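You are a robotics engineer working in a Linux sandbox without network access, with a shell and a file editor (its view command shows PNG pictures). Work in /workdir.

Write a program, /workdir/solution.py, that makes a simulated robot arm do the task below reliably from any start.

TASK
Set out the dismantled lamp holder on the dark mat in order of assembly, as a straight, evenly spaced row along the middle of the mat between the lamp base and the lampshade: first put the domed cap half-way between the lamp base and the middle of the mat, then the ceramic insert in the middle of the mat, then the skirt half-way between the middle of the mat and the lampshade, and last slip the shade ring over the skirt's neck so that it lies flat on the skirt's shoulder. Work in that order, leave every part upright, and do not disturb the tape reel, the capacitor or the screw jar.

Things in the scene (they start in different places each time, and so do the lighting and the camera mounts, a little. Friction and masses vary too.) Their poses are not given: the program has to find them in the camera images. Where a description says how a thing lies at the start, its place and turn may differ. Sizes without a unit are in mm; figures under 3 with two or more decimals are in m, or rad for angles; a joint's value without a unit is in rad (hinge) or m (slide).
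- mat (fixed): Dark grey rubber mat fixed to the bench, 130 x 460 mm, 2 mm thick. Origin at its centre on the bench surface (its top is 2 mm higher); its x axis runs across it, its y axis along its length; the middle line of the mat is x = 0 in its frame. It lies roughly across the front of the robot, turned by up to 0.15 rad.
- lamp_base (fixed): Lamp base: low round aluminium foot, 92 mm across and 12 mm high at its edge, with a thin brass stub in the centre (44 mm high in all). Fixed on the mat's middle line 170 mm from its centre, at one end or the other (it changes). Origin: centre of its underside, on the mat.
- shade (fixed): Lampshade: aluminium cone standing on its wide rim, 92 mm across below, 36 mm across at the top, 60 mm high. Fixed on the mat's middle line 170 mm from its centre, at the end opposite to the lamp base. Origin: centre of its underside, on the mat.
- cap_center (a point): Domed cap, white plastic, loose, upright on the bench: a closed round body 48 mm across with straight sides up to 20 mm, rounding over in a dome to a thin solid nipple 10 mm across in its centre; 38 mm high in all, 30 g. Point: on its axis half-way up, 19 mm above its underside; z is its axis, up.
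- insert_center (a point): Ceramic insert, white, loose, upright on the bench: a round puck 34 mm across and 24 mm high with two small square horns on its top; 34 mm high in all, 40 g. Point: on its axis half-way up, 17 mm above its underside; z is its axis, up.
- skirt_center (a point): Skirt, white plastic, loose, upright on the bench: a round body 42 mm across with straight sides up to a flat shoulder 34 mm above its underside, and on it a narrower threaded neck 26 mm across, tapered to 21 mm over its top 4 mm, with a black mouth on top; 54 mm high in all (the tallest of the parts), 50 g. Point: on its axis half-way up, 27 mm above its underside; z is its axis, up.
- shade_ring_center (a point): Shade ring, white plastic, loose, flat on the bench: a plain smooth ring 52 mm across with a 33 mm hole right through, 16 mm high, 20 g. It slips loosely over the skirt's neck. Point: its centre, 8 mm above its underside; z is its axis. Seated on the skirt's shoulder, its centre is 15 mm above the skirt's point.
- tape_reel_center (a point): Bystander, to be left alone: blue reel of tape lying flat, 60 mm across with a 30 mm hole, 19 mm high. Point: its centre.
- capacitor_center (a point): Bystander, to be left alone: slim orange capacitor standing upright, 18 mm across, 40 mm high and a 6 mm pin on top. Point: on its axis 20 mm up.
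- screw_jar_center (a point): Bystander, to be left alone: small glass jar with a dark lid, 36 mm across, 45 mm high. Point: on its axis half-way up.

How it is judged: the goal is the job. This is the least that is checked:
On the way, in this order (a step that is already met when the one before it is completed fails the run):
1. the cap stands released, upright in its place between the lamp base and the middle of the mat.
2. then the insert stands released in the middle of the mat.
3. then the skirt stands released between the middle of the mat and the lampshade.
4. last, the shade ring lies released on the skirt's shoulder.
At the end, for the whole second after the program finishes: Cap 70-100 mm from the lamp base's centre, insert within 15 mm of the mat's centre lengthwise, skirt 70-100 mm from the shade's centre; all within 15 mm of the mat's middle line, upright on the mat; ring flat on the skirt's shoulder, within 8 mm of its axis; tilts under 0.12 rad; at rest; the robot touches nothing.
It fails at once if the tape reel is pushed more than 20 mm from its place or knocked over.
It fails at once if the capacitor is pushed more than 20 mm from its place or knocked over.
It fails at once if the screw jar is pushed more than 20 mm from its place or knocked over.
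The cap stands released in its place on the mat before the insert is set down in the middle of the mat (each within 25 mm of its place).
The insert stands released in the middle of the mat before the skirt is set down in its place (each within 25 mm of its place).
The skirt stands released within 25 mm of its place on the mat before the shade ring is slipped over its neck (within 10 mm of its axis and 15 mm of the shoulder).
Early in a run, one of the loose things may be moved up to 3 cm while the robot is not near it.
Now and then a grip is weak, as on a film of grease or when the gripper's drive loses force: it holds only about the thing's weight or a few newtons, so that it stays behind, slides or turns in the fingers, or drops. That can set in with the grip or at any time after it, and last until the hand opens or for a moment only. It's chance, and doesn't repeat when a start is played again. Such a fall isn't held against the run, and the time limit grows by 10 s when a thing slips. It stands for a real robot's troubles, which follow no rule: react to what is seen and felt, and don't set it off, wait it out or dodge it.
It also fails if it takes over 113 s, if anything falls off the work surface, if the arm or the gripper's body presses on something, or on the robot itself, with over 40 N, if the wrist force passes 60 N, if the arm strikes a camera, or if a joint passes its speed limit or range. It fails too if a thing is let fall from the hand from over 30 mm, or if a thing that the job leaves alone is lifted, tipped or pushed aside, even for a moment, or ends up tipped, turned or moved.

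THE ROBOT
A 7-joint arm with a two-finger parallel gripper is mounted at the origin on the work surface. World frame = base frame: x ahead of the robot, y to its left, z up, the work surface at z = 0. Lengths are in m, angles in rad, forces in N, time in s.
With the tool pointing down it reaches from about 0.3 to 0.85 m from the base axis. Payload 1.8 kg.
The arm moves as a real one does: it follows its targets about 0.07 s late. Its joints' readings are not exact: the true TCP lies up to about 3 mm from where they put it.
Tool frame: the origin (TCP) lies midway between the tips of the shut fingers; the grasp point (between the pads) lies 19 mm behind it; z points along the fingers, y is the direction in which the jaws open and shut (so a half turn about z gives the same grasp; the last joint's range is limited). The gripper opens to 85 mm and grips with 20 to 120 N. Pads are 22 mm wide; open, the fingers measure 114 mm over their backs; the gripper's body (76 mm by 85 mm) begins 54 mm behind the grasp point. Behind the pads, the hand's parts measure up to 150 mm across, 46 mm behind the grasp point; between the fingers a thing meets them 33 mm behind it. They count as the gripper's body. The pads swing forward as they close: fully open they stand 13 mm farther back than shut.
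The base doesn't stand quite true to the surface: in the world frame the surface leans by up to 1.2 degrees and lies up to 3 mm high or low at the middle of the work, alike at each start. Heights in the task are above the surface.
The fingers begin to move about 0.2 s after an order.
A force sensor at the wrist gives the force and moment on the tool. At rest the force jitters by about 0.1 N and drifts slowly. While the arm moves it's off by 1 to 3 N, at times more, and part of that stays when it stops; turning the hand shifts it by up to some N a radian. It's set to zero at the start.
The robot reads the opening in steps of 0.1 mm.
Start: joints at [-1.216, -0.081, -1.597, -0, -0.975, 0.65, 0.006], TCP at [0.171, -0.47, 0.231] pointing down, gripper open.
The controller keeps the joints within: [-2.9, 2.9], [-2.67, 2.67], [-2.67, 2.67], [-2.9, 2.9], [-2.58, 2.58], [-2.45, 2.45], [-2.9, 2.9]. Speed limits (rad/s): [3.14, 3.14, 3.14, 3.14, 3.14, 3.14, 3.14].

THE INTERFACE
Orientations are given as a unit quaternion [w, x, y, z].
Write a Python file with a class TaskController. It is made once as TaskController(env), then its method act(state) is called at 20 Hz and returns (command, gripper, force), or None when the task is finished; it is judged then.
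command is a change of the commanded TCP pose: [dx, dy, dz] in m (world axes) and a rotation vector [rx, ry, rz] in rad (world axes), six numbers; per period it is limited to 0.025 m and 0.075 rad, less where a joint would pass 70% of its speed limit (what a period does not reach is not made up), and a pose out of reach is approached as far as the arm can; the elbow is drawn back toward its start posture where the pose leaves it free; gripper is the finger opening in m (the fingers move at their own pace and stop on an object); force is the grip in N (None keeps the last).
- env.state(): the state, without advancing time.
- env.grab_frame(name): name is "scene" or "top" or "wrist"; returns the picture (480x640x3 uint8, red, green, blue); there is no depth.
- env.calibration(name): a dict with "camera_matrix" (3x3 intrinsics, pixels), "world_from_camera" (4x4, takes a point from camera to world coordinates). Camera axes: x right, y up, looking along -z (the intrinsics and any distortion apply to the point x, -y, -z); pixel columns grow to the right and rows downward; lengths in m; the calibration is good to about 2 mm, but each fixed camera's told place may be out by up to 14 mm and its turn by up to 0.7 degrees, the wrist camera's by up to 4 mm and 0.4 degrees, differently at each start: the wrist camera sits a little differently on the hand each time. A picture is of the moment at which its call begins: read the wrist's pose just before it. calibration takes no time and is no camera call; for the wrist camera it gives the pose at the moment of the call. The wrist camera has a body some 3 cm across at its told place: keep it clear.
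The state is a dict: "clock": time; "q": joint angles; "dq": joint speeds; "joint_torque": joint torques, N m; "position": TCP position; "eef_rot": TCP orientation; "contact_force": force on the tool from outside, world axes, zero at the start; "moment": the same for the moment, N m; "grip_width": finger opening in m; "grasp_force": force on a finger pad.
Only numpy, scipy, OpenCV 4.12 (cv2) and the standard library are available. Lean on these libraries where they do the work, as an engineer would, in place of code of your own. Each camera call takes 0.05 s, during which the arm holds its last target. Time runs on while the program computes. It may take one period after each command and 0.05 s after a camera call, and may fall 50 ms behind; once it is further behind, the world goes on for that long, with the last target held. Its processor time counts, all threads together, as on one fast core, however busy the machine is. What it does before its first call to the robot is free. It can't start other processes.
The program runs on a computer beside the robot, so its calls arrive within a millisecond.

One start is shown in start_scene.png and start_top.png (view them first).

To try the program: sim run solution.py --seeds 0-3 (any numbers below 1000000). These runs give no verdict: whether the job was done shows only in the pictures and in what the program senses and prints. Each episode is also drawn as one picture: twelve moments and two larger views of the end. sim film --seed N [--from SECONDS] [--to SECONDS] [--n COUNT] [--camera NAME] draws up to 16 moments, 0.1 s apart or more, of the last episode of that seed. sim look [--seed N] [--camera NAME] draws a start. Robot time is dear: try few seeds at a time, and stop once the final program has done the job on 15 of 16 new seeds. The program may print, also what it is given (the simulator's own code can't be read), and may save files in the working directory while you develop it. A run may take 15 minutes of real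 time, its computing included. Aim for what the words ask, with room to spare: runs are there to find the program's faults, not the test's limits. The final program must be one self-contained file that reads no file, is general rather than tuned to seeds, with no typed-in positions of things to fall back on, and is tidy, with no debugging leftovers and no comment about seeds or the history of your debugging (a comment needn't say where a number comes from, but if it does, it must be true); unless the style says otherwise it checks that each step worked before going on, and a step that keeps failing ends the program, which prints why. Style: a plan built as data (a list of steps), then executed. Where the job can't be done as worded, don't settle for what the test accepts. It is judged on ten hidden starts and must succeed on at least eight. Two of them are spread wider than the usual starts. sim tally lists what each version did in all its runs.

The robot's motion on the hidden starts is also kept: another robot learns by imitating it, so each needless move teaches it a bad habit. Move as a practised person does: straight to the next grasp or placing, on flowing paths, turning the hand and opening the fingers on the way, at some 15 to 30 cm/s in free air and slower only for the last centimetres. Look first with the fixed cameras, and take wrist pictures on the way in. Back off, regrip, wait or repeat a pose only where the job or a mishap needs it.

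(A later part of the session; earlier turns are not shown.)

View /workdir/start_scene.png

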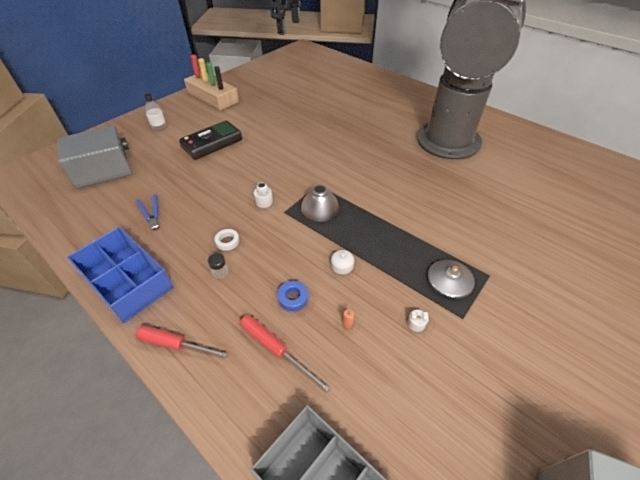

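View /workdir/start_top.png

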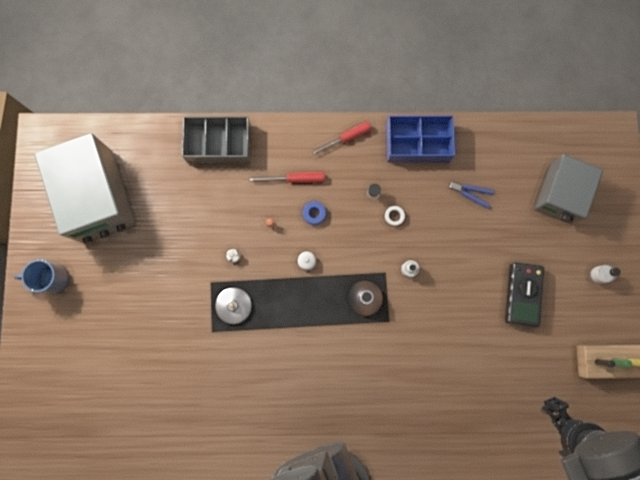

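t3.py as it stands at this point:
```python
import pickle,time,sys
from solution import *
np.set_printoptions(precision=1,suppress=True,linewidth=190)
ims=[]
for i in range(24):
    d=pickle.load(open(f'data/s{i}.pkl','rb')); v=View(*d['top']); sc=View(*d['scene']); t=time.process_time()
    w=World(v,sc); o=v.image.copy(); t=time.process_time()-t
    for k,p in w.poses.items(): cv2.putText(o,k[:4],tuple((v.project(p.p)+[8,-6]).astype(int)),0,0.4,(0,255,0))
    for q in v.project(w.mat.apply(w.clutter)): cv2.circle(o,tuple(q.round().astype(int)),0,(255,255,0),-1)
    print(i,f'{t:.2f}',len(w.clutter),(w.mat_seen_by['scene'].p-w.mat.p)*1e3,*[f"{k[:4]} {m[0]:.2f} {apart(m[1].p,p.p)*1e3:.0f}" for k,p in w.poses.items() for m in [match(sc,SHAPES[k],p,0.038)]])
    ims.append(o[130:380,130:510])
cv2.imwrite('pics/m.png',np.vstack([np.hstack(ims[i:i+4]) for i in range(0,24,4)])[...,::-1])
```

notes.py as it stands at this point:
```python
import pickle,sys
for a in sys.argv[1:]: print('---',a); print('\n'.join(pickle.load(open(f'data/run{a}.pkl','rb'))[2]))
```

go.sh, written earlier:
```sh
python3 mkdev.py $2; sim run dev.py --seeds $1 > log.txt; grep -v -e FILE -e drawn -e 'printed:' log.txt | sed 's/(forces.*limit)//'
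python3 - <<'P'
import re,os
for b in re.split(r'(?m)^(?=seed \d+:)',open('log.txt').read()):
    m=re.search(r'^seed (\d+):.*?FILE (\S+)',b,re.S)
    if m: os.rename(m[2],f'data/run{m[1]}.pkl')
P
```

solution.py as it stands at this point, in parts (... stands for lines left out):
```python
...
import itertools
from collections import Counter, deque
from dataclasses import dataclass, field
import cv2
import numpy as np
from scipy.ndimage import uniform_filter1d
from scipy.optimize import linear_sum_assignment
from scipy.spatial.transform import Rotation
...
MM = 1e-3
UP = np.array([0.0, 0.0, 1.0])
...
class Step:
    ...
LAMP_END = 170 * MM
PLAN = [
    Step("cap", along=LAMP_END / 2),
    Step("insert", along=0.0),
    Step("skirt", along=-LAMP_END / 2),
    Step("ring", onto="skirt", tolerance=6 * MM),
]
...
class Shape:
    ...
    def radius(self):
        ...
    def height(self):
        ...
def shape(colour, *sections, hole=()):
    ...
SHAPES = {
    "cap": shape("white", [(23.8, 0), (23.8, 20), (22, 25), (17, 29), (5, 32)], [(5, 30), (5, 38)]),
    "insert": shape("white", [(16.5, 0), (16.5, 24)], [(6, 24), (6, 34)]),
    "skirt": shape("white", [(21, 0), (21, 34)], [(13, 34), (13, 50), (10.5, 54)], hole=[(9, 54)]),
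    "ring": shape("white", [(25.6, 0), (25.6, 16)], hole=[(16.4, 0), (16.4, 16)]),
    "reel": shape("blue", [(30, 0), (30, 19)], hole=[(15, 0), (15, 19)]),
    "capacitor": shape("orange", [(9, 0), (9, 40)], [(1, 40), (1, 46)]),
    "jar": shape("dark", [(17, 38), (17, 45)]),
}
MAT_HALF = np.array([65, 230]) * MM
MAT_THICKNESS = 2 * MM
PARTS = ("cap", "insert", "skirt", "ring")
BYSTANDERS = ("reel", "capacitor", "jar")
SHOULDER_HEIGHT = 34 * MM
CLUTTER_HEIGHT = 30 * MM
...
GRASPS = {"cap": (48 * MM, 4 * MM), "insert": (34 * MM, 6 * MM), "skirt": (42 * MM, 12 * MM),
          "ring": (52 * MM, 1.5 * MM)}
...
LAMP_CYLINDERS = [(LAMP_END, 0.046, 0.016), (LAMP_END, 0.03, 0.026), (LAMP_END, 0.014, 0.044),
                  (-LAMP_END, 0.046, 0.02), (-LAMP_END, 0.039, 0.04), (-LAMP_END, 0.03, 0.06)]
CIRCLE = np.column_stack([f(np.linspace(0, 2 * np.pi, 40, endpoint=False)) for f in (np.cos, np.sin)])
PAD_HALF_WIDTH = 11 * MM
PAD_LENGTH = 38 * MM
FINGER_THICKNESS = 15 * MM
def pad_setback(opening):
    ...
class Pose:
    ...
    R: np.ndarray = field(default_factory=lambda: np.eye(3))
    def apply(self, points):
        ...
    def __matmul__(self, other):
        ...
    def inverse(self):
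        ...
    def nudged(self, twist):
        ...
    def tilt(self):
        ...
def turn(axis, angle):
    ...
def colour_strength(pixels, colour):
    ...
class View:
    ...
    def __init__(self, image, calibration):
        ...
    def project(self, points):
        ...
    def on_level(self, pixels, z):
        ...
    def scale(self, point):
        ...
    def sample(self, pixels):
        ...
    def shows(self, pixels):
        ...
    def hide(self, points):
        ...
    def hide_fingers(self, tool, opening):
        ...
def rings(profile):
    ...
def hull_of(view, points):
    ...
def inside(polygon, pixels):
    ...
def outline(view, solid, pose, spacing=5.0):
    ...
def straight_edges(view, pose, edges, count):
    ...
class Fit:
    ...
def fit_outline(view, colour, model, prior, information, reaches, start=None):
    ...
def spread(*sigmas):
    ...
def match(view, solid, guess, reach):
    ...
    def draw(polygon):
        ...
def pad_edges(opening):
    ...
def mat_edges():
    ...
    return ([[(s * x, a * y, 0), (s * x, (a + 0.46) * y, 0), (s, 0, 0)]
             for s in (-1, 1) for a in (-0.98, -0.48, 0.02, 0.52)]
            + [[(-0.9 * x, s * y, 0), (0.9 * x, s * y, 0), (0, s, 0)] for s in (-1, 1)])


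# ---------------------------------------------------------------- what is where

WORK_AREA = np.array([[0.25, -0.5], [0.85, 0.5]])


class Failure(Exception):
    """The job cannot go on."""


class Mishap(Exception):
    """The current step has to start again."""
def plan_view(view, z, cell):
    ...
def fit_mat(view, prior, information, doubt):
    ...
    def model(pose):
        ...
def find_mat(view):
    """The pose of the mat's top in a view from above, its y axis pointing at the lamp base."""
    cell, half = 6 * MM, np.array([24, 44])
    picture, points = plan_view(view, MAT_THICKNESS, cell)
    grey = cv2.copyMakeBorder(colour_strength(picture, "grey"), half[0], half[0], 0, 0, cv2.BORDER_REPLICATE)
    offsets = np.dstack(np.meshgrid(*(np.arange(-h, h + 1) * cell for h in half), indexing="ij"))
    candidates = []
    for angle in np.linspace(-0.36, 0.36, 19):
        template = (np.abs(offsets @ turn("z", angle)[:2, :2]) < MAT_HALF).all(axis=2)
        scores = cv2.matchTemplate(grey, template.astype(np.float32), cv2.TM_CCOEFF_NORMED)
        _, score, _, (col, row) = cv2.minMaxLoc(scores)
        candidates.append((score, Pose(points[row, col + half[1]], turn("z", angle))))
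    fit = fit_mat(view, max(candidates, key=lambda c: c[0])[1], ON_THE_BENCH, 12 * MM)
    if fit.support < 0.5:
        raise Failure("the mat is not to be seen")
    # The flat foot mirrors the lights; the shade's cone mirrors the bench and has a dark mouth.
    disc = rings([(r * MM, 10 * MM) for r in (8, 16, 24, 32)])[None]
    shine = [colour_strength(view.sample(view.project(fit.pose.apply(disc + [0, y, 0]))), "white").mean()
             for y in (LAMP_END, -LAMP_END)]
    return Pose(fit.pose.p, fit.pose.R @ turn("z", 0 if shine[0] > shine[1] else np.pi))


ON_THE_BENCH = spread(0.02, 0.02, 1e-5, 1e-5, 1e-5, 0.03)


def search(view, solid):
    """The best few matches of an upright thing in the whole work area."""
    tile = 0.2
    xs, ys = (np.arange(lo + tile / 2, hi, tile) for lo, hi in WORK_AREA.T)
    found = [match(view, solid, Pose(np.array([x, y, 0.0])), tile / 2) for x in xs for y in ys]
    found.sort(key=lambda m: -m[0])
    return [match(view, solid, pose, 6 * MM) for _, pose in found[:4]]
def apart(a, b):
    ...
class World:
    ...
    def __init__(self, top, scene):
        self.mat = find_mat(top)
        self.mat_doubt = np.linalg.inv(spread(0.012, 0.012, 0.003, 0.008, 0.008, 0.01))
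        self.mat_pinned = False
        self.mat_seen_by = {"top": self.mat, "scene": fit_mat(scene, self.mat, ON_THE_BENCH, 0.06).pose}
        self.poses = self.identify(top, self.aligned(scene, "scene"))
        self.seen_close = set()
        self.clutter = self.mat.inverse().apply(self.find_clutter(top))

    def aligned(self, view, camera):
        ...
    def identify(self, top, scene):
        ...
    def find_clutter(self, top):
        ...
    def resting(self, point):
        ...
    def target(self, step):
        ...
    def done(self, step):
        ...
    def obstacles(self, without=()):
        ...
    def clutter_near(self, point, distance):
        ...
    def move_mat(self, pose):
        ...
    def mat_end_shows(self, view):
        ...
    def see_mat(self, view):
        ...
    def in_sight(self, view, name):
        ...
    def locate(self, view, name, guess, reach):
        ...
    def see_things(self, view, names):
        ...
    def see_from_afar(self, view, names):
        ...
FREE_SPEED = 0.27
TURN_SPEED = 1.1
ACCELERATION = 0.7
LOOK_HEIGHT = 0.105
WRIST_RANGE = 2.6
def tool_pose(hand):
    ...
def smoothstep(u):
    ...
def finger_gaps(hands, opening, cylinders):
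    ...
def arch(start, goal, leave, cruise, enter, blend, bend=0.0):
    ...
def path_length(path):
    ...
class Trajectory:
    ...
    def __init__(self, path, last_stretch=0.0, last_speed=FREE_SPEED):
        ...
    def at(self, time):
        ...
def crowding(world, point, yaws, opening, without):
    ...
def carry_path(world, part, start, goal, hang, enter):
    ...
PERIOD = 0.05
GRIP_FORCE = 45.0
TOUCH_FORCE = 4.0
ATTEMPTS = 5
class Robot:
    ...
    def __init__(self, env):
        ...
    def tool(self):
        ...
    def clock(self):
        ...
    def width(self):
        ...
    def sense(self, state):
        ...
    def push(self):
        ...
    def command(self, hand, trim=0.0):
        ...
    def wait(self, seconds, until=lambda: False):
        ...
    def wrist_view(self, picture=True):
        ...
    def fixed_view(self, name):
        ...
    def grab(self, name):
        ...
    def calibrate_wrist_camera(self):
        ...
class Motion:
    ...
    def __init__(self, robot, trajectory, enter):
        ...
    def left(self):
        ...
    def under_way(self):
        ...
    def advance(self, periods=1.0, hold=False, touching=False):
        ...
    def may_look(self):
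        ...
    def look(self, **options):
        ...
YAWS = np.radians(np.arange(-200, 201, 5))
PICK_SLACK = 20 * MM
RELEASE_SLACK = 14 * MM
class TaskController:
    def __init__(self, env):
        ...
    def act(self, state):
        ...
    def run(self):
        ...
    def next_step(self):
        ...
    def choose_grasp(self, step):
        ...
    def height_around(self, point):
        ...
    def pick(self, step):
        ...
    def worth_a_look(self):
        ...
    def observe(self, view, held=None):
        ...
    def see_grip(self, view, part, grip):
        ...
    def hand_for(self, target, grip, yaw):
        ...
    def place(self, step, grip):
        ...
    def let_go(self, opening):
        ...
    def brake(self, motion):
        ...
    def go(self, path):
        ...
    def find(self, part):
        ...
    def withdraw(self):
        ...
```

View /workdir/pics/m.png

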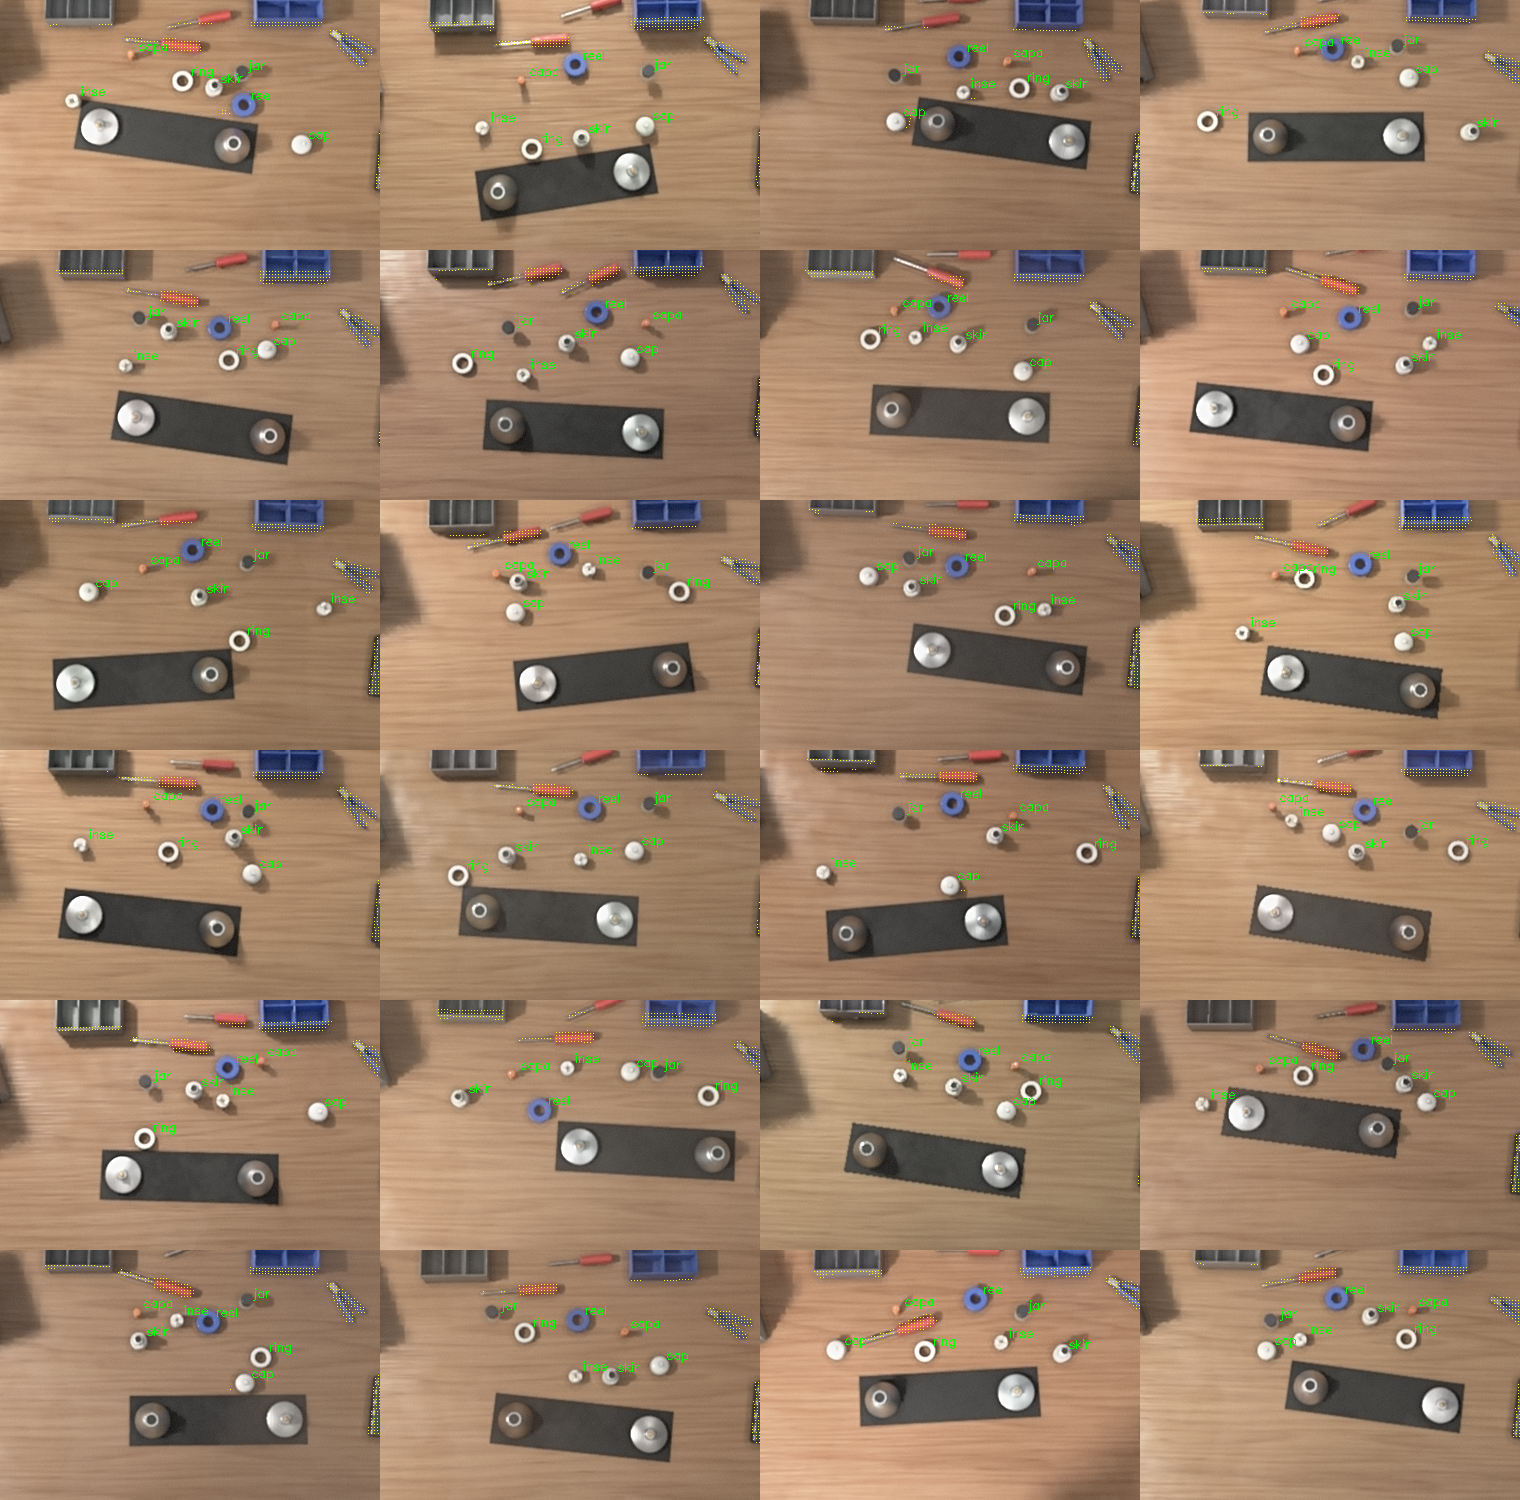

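```bash
cd /workdir; python3 - <<'E'
s=open('solution.py').read()
s=s.replace('''ON_THE_BENCH = spread(0.02, 0.02, 1e-5, 1e-5, 1e-5, 0.03)


''','')
s=s.replace('''[0.85, 0.5]])
''','''[0.85, 0.5]])
FIXED_CAMERA_ERROR = spread(0.02, 0.02, 0.008, 0.006, 0.006, 0.03)
''').replace('ON_THE_BENCH','FIXED_CAMERA_ERROR')
s=s.replace('''        self.mat = find_mat(top)
''','''        seen = find_mat(top)
        self.mat = Pose(top.on_level(top.project(seen.p), MAT_THICKNESS),
                        turn("z", np.arctan2(seen.R[1, 0], seen.R[0, 0])))
''').replace('{"top": self.mat,','{"top": seen,').replace('self.identify(top, self.aligned(scene','self.identify(self.aligned(top, "top"), self.aligned(scene')
open('solution.py','w').write(s)
E
OMP_NUM_THREADS=1 python3 t3.py; bash go.sh 0-1; python3 notes.py 0 1
```

```text
0 0.24 343 [-15.7  -3.4   6.9] cap 0.94 6 inse 0.85 6 skir 0.89 3 ring 0.92 3 reel 0.89 2 capa 0.93 4 jar 0.89 6
1 0.24 443 [ 16.3 -22.5 -11.7] cap 0.96 3 inse 0.95 4 skir 0.94 6 ring 0.96 3 reel 0.91 2 capa 0.95 6 jar 0.96 6
2 0.22 250 [-18.9   7.  -13. ] cap 0.94 7 inse 0.92 6 skir 0.95 7 ring 0.96 2 reel 0.89 3 capa 0.94 3 jar 0.96 5
3 0.23 279 [ 2.6 13.7 -4.4] cap 0.96 4 inse 0.92 6 skir 0.95 5 ring 0.87 5 reel 0.88 4 capa 0.94 7 jar 0.97 6
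4 0.20 392 [ 6.1 -3.   8.3] cap 0.95 4 inse 0.88 8 skir 0.89 6 ring 0.93 3 reel 0.87 2 capa 0.94 5 jar 0.96 6
5 0.22 386 [ 8.1 -5.9  5.8] cap 0.96 5 inse 0.94 7 skir 0.97 5 ring 0.94 3 reel 0.90 6 capa 0.94 4 jar 0.95 6
6 0.21 318 [12.4  8.1  0.9] cap 0.91 7 inse 0.85 7 skir 0.85 8 ring 0.90 4 reel 0.83 5 capa 0.90 8 jar 0.95 3
7 0.21 308 [-8.1 10.2 -0.6] cap 0.91 5 inse 0.92 5 skir 0.92 5 ring 0.89 3 reel 0.87 4 capa 0.90 6 jar 0.95 9
8 0.21 280 [11.8  3.8 -4.5] cap 0.89 7 inse 0.92 9 skir 0.89 5 ring 0.92 6 reel 0.87 6 capa 0.93 7 jar 0.97 8
9 0.22 295 [-20.9  -1.   -6. ] cap 0.94 5 inse 0.94 8 skir 0.92 9 ring 0.97 4 reel 0.89 5 capa 0.92 4 jar 0.93 3
10 0.21 358 [ 3.1  5.4 -2.5] cap 0.92 6 inse 0.94 7 skir 0.89 7 ring 0.94 4 reel 0.88 3 capa 0.96 3 jar 0.94 2
11 0.21 433 [13.1 -7.1 -0.6] cap 0.95 4 inse 0.91 5 skir 0.96 4 ring 0.95 4 reel 0.91 2 capa 0.93 5 jar 0.96 6
12 0.20 340 [-0.1 -9.9 -9.8] cap 0.96 4 inse 0.95 6 skir 0.96 4 ring 0.96 5 reel 0.90 4 capa 0.93 6 jar 0.95 6
13 0.21 309 [-19.8  -7.3  -2.6] cap 0.96 5 inse 0.95 6 skir 0.93 3 ring 0.92 4 reel 0.90 5 capa 0.94 4 jar 0.94 4
14 0.23 405 [ 1.  -4.  -7.7] cap 0.96 3 inse 0.91 8 skir 0.96 6 ring 0.98 6 reel 0.87 5 capa 0.95 3 jar 0.97 4
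15 0.21 350 [ -4.8  -5.4 -11.5] cap 0.95 5 inse 0.94 6 skir 0.96 6 ring 0.96 4 reel 0.89 3 capa 0.95 5 jar 0.96 4
16 0.22 365 [ 13.   22.5 -15.2] cap 0.98 6 inse 0.94 7 skir 0.91 6 ring 0.96 3 reel 0.90 5 capa 0.95 7 jar 0.96 2
17 0.21 479 [ 27.3 -10.2  -0.3] cap 0.91 6 inse 0.91 5 skir 0.72 14 ring 0.92 4 reel 0.86 5 capa 0.92 6 jar 0.91 6
18 0.22 332 [ -2.  -2. -13.] cap 0.97 4 inse 0.94 7 skir 0.97 5 ring 0.98 4 reel 0.91 5 capa 0.94 2 jar 0.93 2
19 0.24 307 [-15.6  -9.6   0. ] cap 0.83 7 inse 0.83 8 skir 0.67 57 ring 0.92 3 reel 0.88 4 capa 0.92 7 jar 0.91 6
20 0.21 330 [ 2.8 11.3  1. ] cap 0.95 4 inse 0.93 7 skir 0.89 6 ring 0.94 7 reel 0.90 3 capa 0.94 6 jar 0.95 4
21 0.22 292 [-15.4 -17.7   2.2] cap 0.94 4 inse 0.90 10 skir 0.92 7 ring 0.91 4 reel 0.87 5 capa 0.94 6 jar 0.93 0
22 0.21 372 [-8.2 11.5 -4.1] cap 0.84 6 inse 0.89 6 skir 0.90 4 ring 0.88 5 reel 0.85 5 capa 0.84 5 jar 0.96 7
23 0.21 309 [-6.5 15.1 -3.5] cap 0.89 4 inse 0.88 7 skir 0.90 6 ring 0.91 4 reel 0.87 5 capa 0.95 5 jar 0.92 4
seed 0: ran (26.33 s, 0.13 s of it while the program computed)
  peaks : {'wrist_N': 19.53, 'joint_speed': 0.3}
    not seen after placing insert
    15.8 s: the skirt slipped out of the fingers
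    done: the row is laid out and the ring is seated
    END cap[ 1.1 85.7 -0.9] insert[ 0.6 -1.5 -0.1] skirt[ -0.7 -85.3  -0.3] ring[  1.2 -87.5  33. ]
seed 1: ran (22.07 s, 0.23 s of it while the program computed)
  peaks : {'wrist_N': 18.03, 'joint_speed': 0.26}
    done: the row is laid out and the ring is seated
    END cap[-1.5 86.   0. ] insert[-0.2  1.6  0.1] skirt[  0.7 -87.4   0.2] ring[ -0.2 -85.9  32.7]
2 run
--- 0
 1.73 see z159 mat [540.2  79.    2. ] [ 0.   0.  -8.8] False cap[-6.3  1.7 -0.2]
 2.28 see z69 mat [540.2  79.    2. ] [ 0.   0.  -8.8] False cap[-1.3 -1.2  0. ]
 3.78 grip cap [-2.5  0.   4. ] -> (array([-2. ,  0.1,  4.3]), 'tilt 0.03') sup 0.65
 3.78 see z60 mat [540.2  79.    2. ] [ 0.   0.  -8.8] False
 4.13 grip cap [-2.   0.1  4.3] -> (array([-2. ,  0.1,  4.1]), 'tilt 0.03') sup 0.79
 4.13 see z90 mat [539.   78.4   2. ] [ 0.   0.  -8.8] False reel[-1.3 -0.7 -1.5]
 4.48 grip cap [-2.   0.1  4.1] -> (array([-1.6,  0.2,  3.8]), 'tilt 0.02') sup 0.85
 4.48 see z87 mat [537.8  76.5   2.6] [-0.   0.  -8.4] True reel[-0.2 -1.1 -0.4]
 5.43 grip cap [-1.6  0.2  3.8] -> (array([-1.7,  0.3,  3.9]), 'tilt 0.01') sup 0.74
 5.43 see z64 mat [537.9  76.5   1.6] [-0.2  0.  -8.4] True
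 6.13 let go at [552.6 160.9   3. ] push 7.8 w 46.3
 6.98 see z62 mat [537.9  76.5   1.5] [-0.1  0.  -8.4] True cap[-0.3 -1.6  1. ]
 7.33 see z110 mat [538.   76.5   1.3] [-0.1 -0.  -8.4] True cap[ 0.4 -0.4  0.6]
 7.68 see z99 mat [538.2  76.1   1.2] [-0.1 -0.1 -8.4] True insert[ 8.1 10.5 -0.3]
 8.03 see z45 mat [538.3  75.9   1.3] [-0.1 -0.1 -8.4] True insert[-0.2 -0.2 -0.6]
 9.58 grip insert [2.5 0.  3.7] -> None sup 0.44
 9.58 see z59 mat [538.3  75.9   1.3] [-0.1 -0.1 -8.4] True
10.53 grip insert [2.5 0.  3.7] -> (array([1.6, 0.1, 4.8]), 'tilt 0.01') sup 0.60
10.53 see z60 mat [538.   75.8   1.6] [-0.1 -0.1 -8.4] True
11.08 let go at [536.7  75.9   3.1] push 34.3 w 32.4
11.93 see z66 mat [538.   75.8   1.7] [-0.1 -0.1 -8.4] True
12.28 see z110 mat [538.3  75.8   1.8] [-0.1 -0.1 -8.4] True insert[ 1.6 -0.4  3.6] ring[-0.2  0.2 -0.3] skirt[ 0.3 -1.1 -0.3]
12.73 see z80 mat [538.6  75.8   1.6] [-0.1  0.  -8.4] True jar[ 0.5  0.6 -2. ] reel[-0.3 -0.6 -0.9] ring[-0.2  1.  -0.9] skirt[-0.4  0.5 -0.2]
14.33 let go at [640.4 -31.1  62.3] push 0.8 w 11.4
15.88 see z141 mat [538.6  75.8   1.9] [-0.1  0.1 -8.4] True jar[-0.1  0.3  1. ] reel[ 0.4 -0.3  1.7] ring[ 0.3 -0.5  0.8] skirt[-0.1 -0.   0.1]
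16.43 see z80 mat [538.6  75.8   1.9] [-0.1  0.1 -8.4] True jar[ 0.1 -0.4 -1.1] reel[-0.2 -0.  -1.1] ring[-0.2  0.4 -0.7] skirt[-0.3  0.  -0.2]
17.93 grip skirt [-0.9  0.  11.6] -> (array([-1.1,  0.1, 10.7]), 'tilt 0.02') sup 0.59
17.93 see z60 mat [538.5  75.8   1.9] [-0.1  0.1 -8.4] True jar[-0.4 -0.2  1.1]
18.28 grip skirt [-1.1  0.1 10.7] -> (array([-0.2, -0.1, 10.2]), 'tilt 0.01') sup 0.66
18.28 see z64 mat [538.2  75.9   1.8] [-0.1  0.1 -8.4] True ring[ 1.6  0.1 -0.5]
18.93 let go at [525.   -8.9  13. ] push 14.1 w 40.6
19.78 see z71 mat [538.3  75.9   1.9] [-0.1  0.1 -8.4] True insert[ 0.3  0.5 -0.1] skirt[ 0.4  0.3 -0.6]
20.13 see z109 mat [538.3  75.8   1.8] [-0.1  0.1 -8.4] True ring[-0.9 -0.6  0.8] skirt[-0.1 -0.2 -0. ]
20.63 see z59 mat [538.6  75.8   1.6] [-0.1  0.2 -8.4] True ring[-0.9 -0.6 -0.3]
22.08 grip ring [1.8 0.  0.6] -> (array([0.9, 0.3, 0.9]), 'tilt 0.03') sup 0.63
22.08 see z57 mat [538.6  75.8   1.6] [-0.1  0.2 -8.4] True
22.53 grip ring [0.9 0.3 0.9] -> (array([0.2, 0.4, 1.4]), 'tilt 0.05') sup 0.87
22.53 see z81 mat [538.2  75.9   1.6] [-0.1  0.2 -8.4] True skirt[-0.2  0.1 -0.4]
23.73 let go at [526.5  -9.7  35.1] push 7.3 w 49.4
24.98 see z130 mat [538.3  75.9   1.8] [-0.1  0.2 -8.4] True insert[ 0.1 -0.1 -0. ] ring[ 0.8 -1.   1.3]
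--- 1
 1.18 see z220 mat [423.   37.7   1.3] [  -0.1   -0.  -172.2] False
 1.52 see z206 mat [423.7  36.3   2.7] [   0.     0.1 -172.3] True
 2.17 see z153 mat [423.1  35.1   3.5] [   0.1    0.1 -172.3] True cap[-2.1 -0.6  0.3]
 2.77 see z60 mat [423.6  34.7   3. ] [   0.1   -0.1 -172.3] True cap[-0.2 -0.3 -1. ]
 4.22 grip cap [-2.5  0.   4.1] -> (array([-2.7,  0. ,  5.5]), 'tilt 0.01') sup 0.69
 4.22 see z58 mat [423.7  34.7   3. ] [   0.1   -0.1 -172.3] True
 4.83 grip cap [-2.7  0.   5.5] -> (array([-2.4,  0.1,  5.2]), 'tilt 0.01') sup 0.94
 4.83 see z64 mat [423.5  35.2   2.6] [   0.    -0.1 -172.3] True skirt[-1.4  1.5 -1.5]
 5.53 let go at [436.9 -50.1   5.4] push 11.4 w 46.2
 6.38 see z63 mat [423.5  35.2   2.4] [   0.1   -0.1 -172.3] True cap[ 1.1 -0.8  1.3] skirt[-0.  -0.3 -0. ]
 7.28 see z106 mat [423.8  35.1   2.2] [   0.1   -0.2 -172.3] True ring[-0.1 -1.5 -0.9]
 7.62 see z99 mat [424.2  35.3   1.9] [   0.1   -0.2 -172.3] True insert[-2.2 -1.4 -0.6] ring[-0.2 -0.2 -0.9]
 7.97 see z39 mat [424.2  35.3   1.9] [   0.1   -0.2 -172.3] True insert[ 0.1 -0.2 -0.3]
 9.38 grip insert [0.7 0.  4.9] -> (array([-0.8,  0.2,  8.8]), 'tilt 0.01') sup 0.59
 9.38 see z35 mat [424.2  35.3   1.9] [   0.1   -0.2 -172.3] True ring[-0.2 -0.3  1.2]
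10.07 grip insert [-0.8  0.2  8.8] -> (array([0.3, 0.2, 6.5]), 'tilt 0.02') sup 0.76
10.07 see z39 mat [423.6  35.3   1.6] [   0.2   -0.3 -172.3] True cap[-0.5 -0.7 -1.4] skirt[-0.2 -1.1 -0.3]
10.78 let go at [423.2  35.2   6.1] push 11.7 w 32.2
11.62 see z65 mat [423.6  35.3   1.7] [   0.2   -0.3 -172.3] True cap[0.6 0.3 1.3] insert[ 0.6 -0.6  1.9] skirt[ 0.1  0.3 -0.2]
11.97 see z109 mat [423.3  35.3   1.8] [   0.2   -0.3 -172.3] True cap[-0.4  0.2  0. ] insert[-0.3  0.3  0.2] skirt[-0.5  0.1  0.3]
12.32 see z76 mat [423.6  35.3   1.7] [   0.2   -0.3 -172.3] True cap[-0.9  0.  -0.7] skirt[-0.3 -0.   0.4]
13.82 grip skirt [-1.2  0.  11.1] -> (array([0. , 0. , 9.3]), 'tilt 0.01') sup 0.68
13.82 see z60 mat [423.6  35.3   1.7] [   0.2   -0.3 -172.3] True cap[ 0.3 -0.3  0.9]
14.32 grip skirt [0.  0.  9.3] -> (array([-0. , -0.1,  9.3]), 'tilt 0.01') sup 0.73
14.32 see z59 mat [423.6  35.3   1.5] [   0.2   -0.3 -172.3] True insert[ 0.5 -0.5 -0.1] ring[ 0.5  0.7 -1.2]
14.82 let go at [410.8 121.7  11.7] push 5.3 w 40.6
15.68 see z71 mat [423.6  35.3   1.5] [   0.2   -0.3 -172.3] True insert[0.  0.1 0.1] ring[-0.1  0.  -0.1] skirt[ 0.3  0.3 -1.1]
16.02 see z110 mat [423.3  35.7   1.6] [   0.2   -0.3 -172.3] True insert[-0.4  0.  -0.4] ring[-0.3 -0.1  0.6] skirt[-0.4  0.2 -0.1]
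16.38 see z69 mat [423.5  35.8   1.4] [   0.2   -0.3 -172.3] True ring[-0.2  0.  -0.5]
17.88 grip ring [-1.4  0.   0.7] -> (array([-2.6,  0.3,  2.9]), 'tilt 0.06') sup 0.85
17.88 see z55 mat [423.5  35.8   1.4] [   0.2   -0.3 -172.3] True
18.23 grip ring [-2.6  0.3  2.9] -> (array([-2.7,  0.2,  2.9]), 'tilt 0.06') sup 0.62
18.23 see z82 mat [423.2  35.8   1.4] [   0.2   -0.3 -172.3] True insert[-0.  -0.1 -0.3]
19.48 let go at [412.9 120.   35.4] push -0.0 w 50.0
20.73 see z130 mat [423.1  35.8   1.4] [   0.2   -0.3 -172.3] True insert[0.1 0.2 0.4] ring[ 0.9 -1.   1.3]
```

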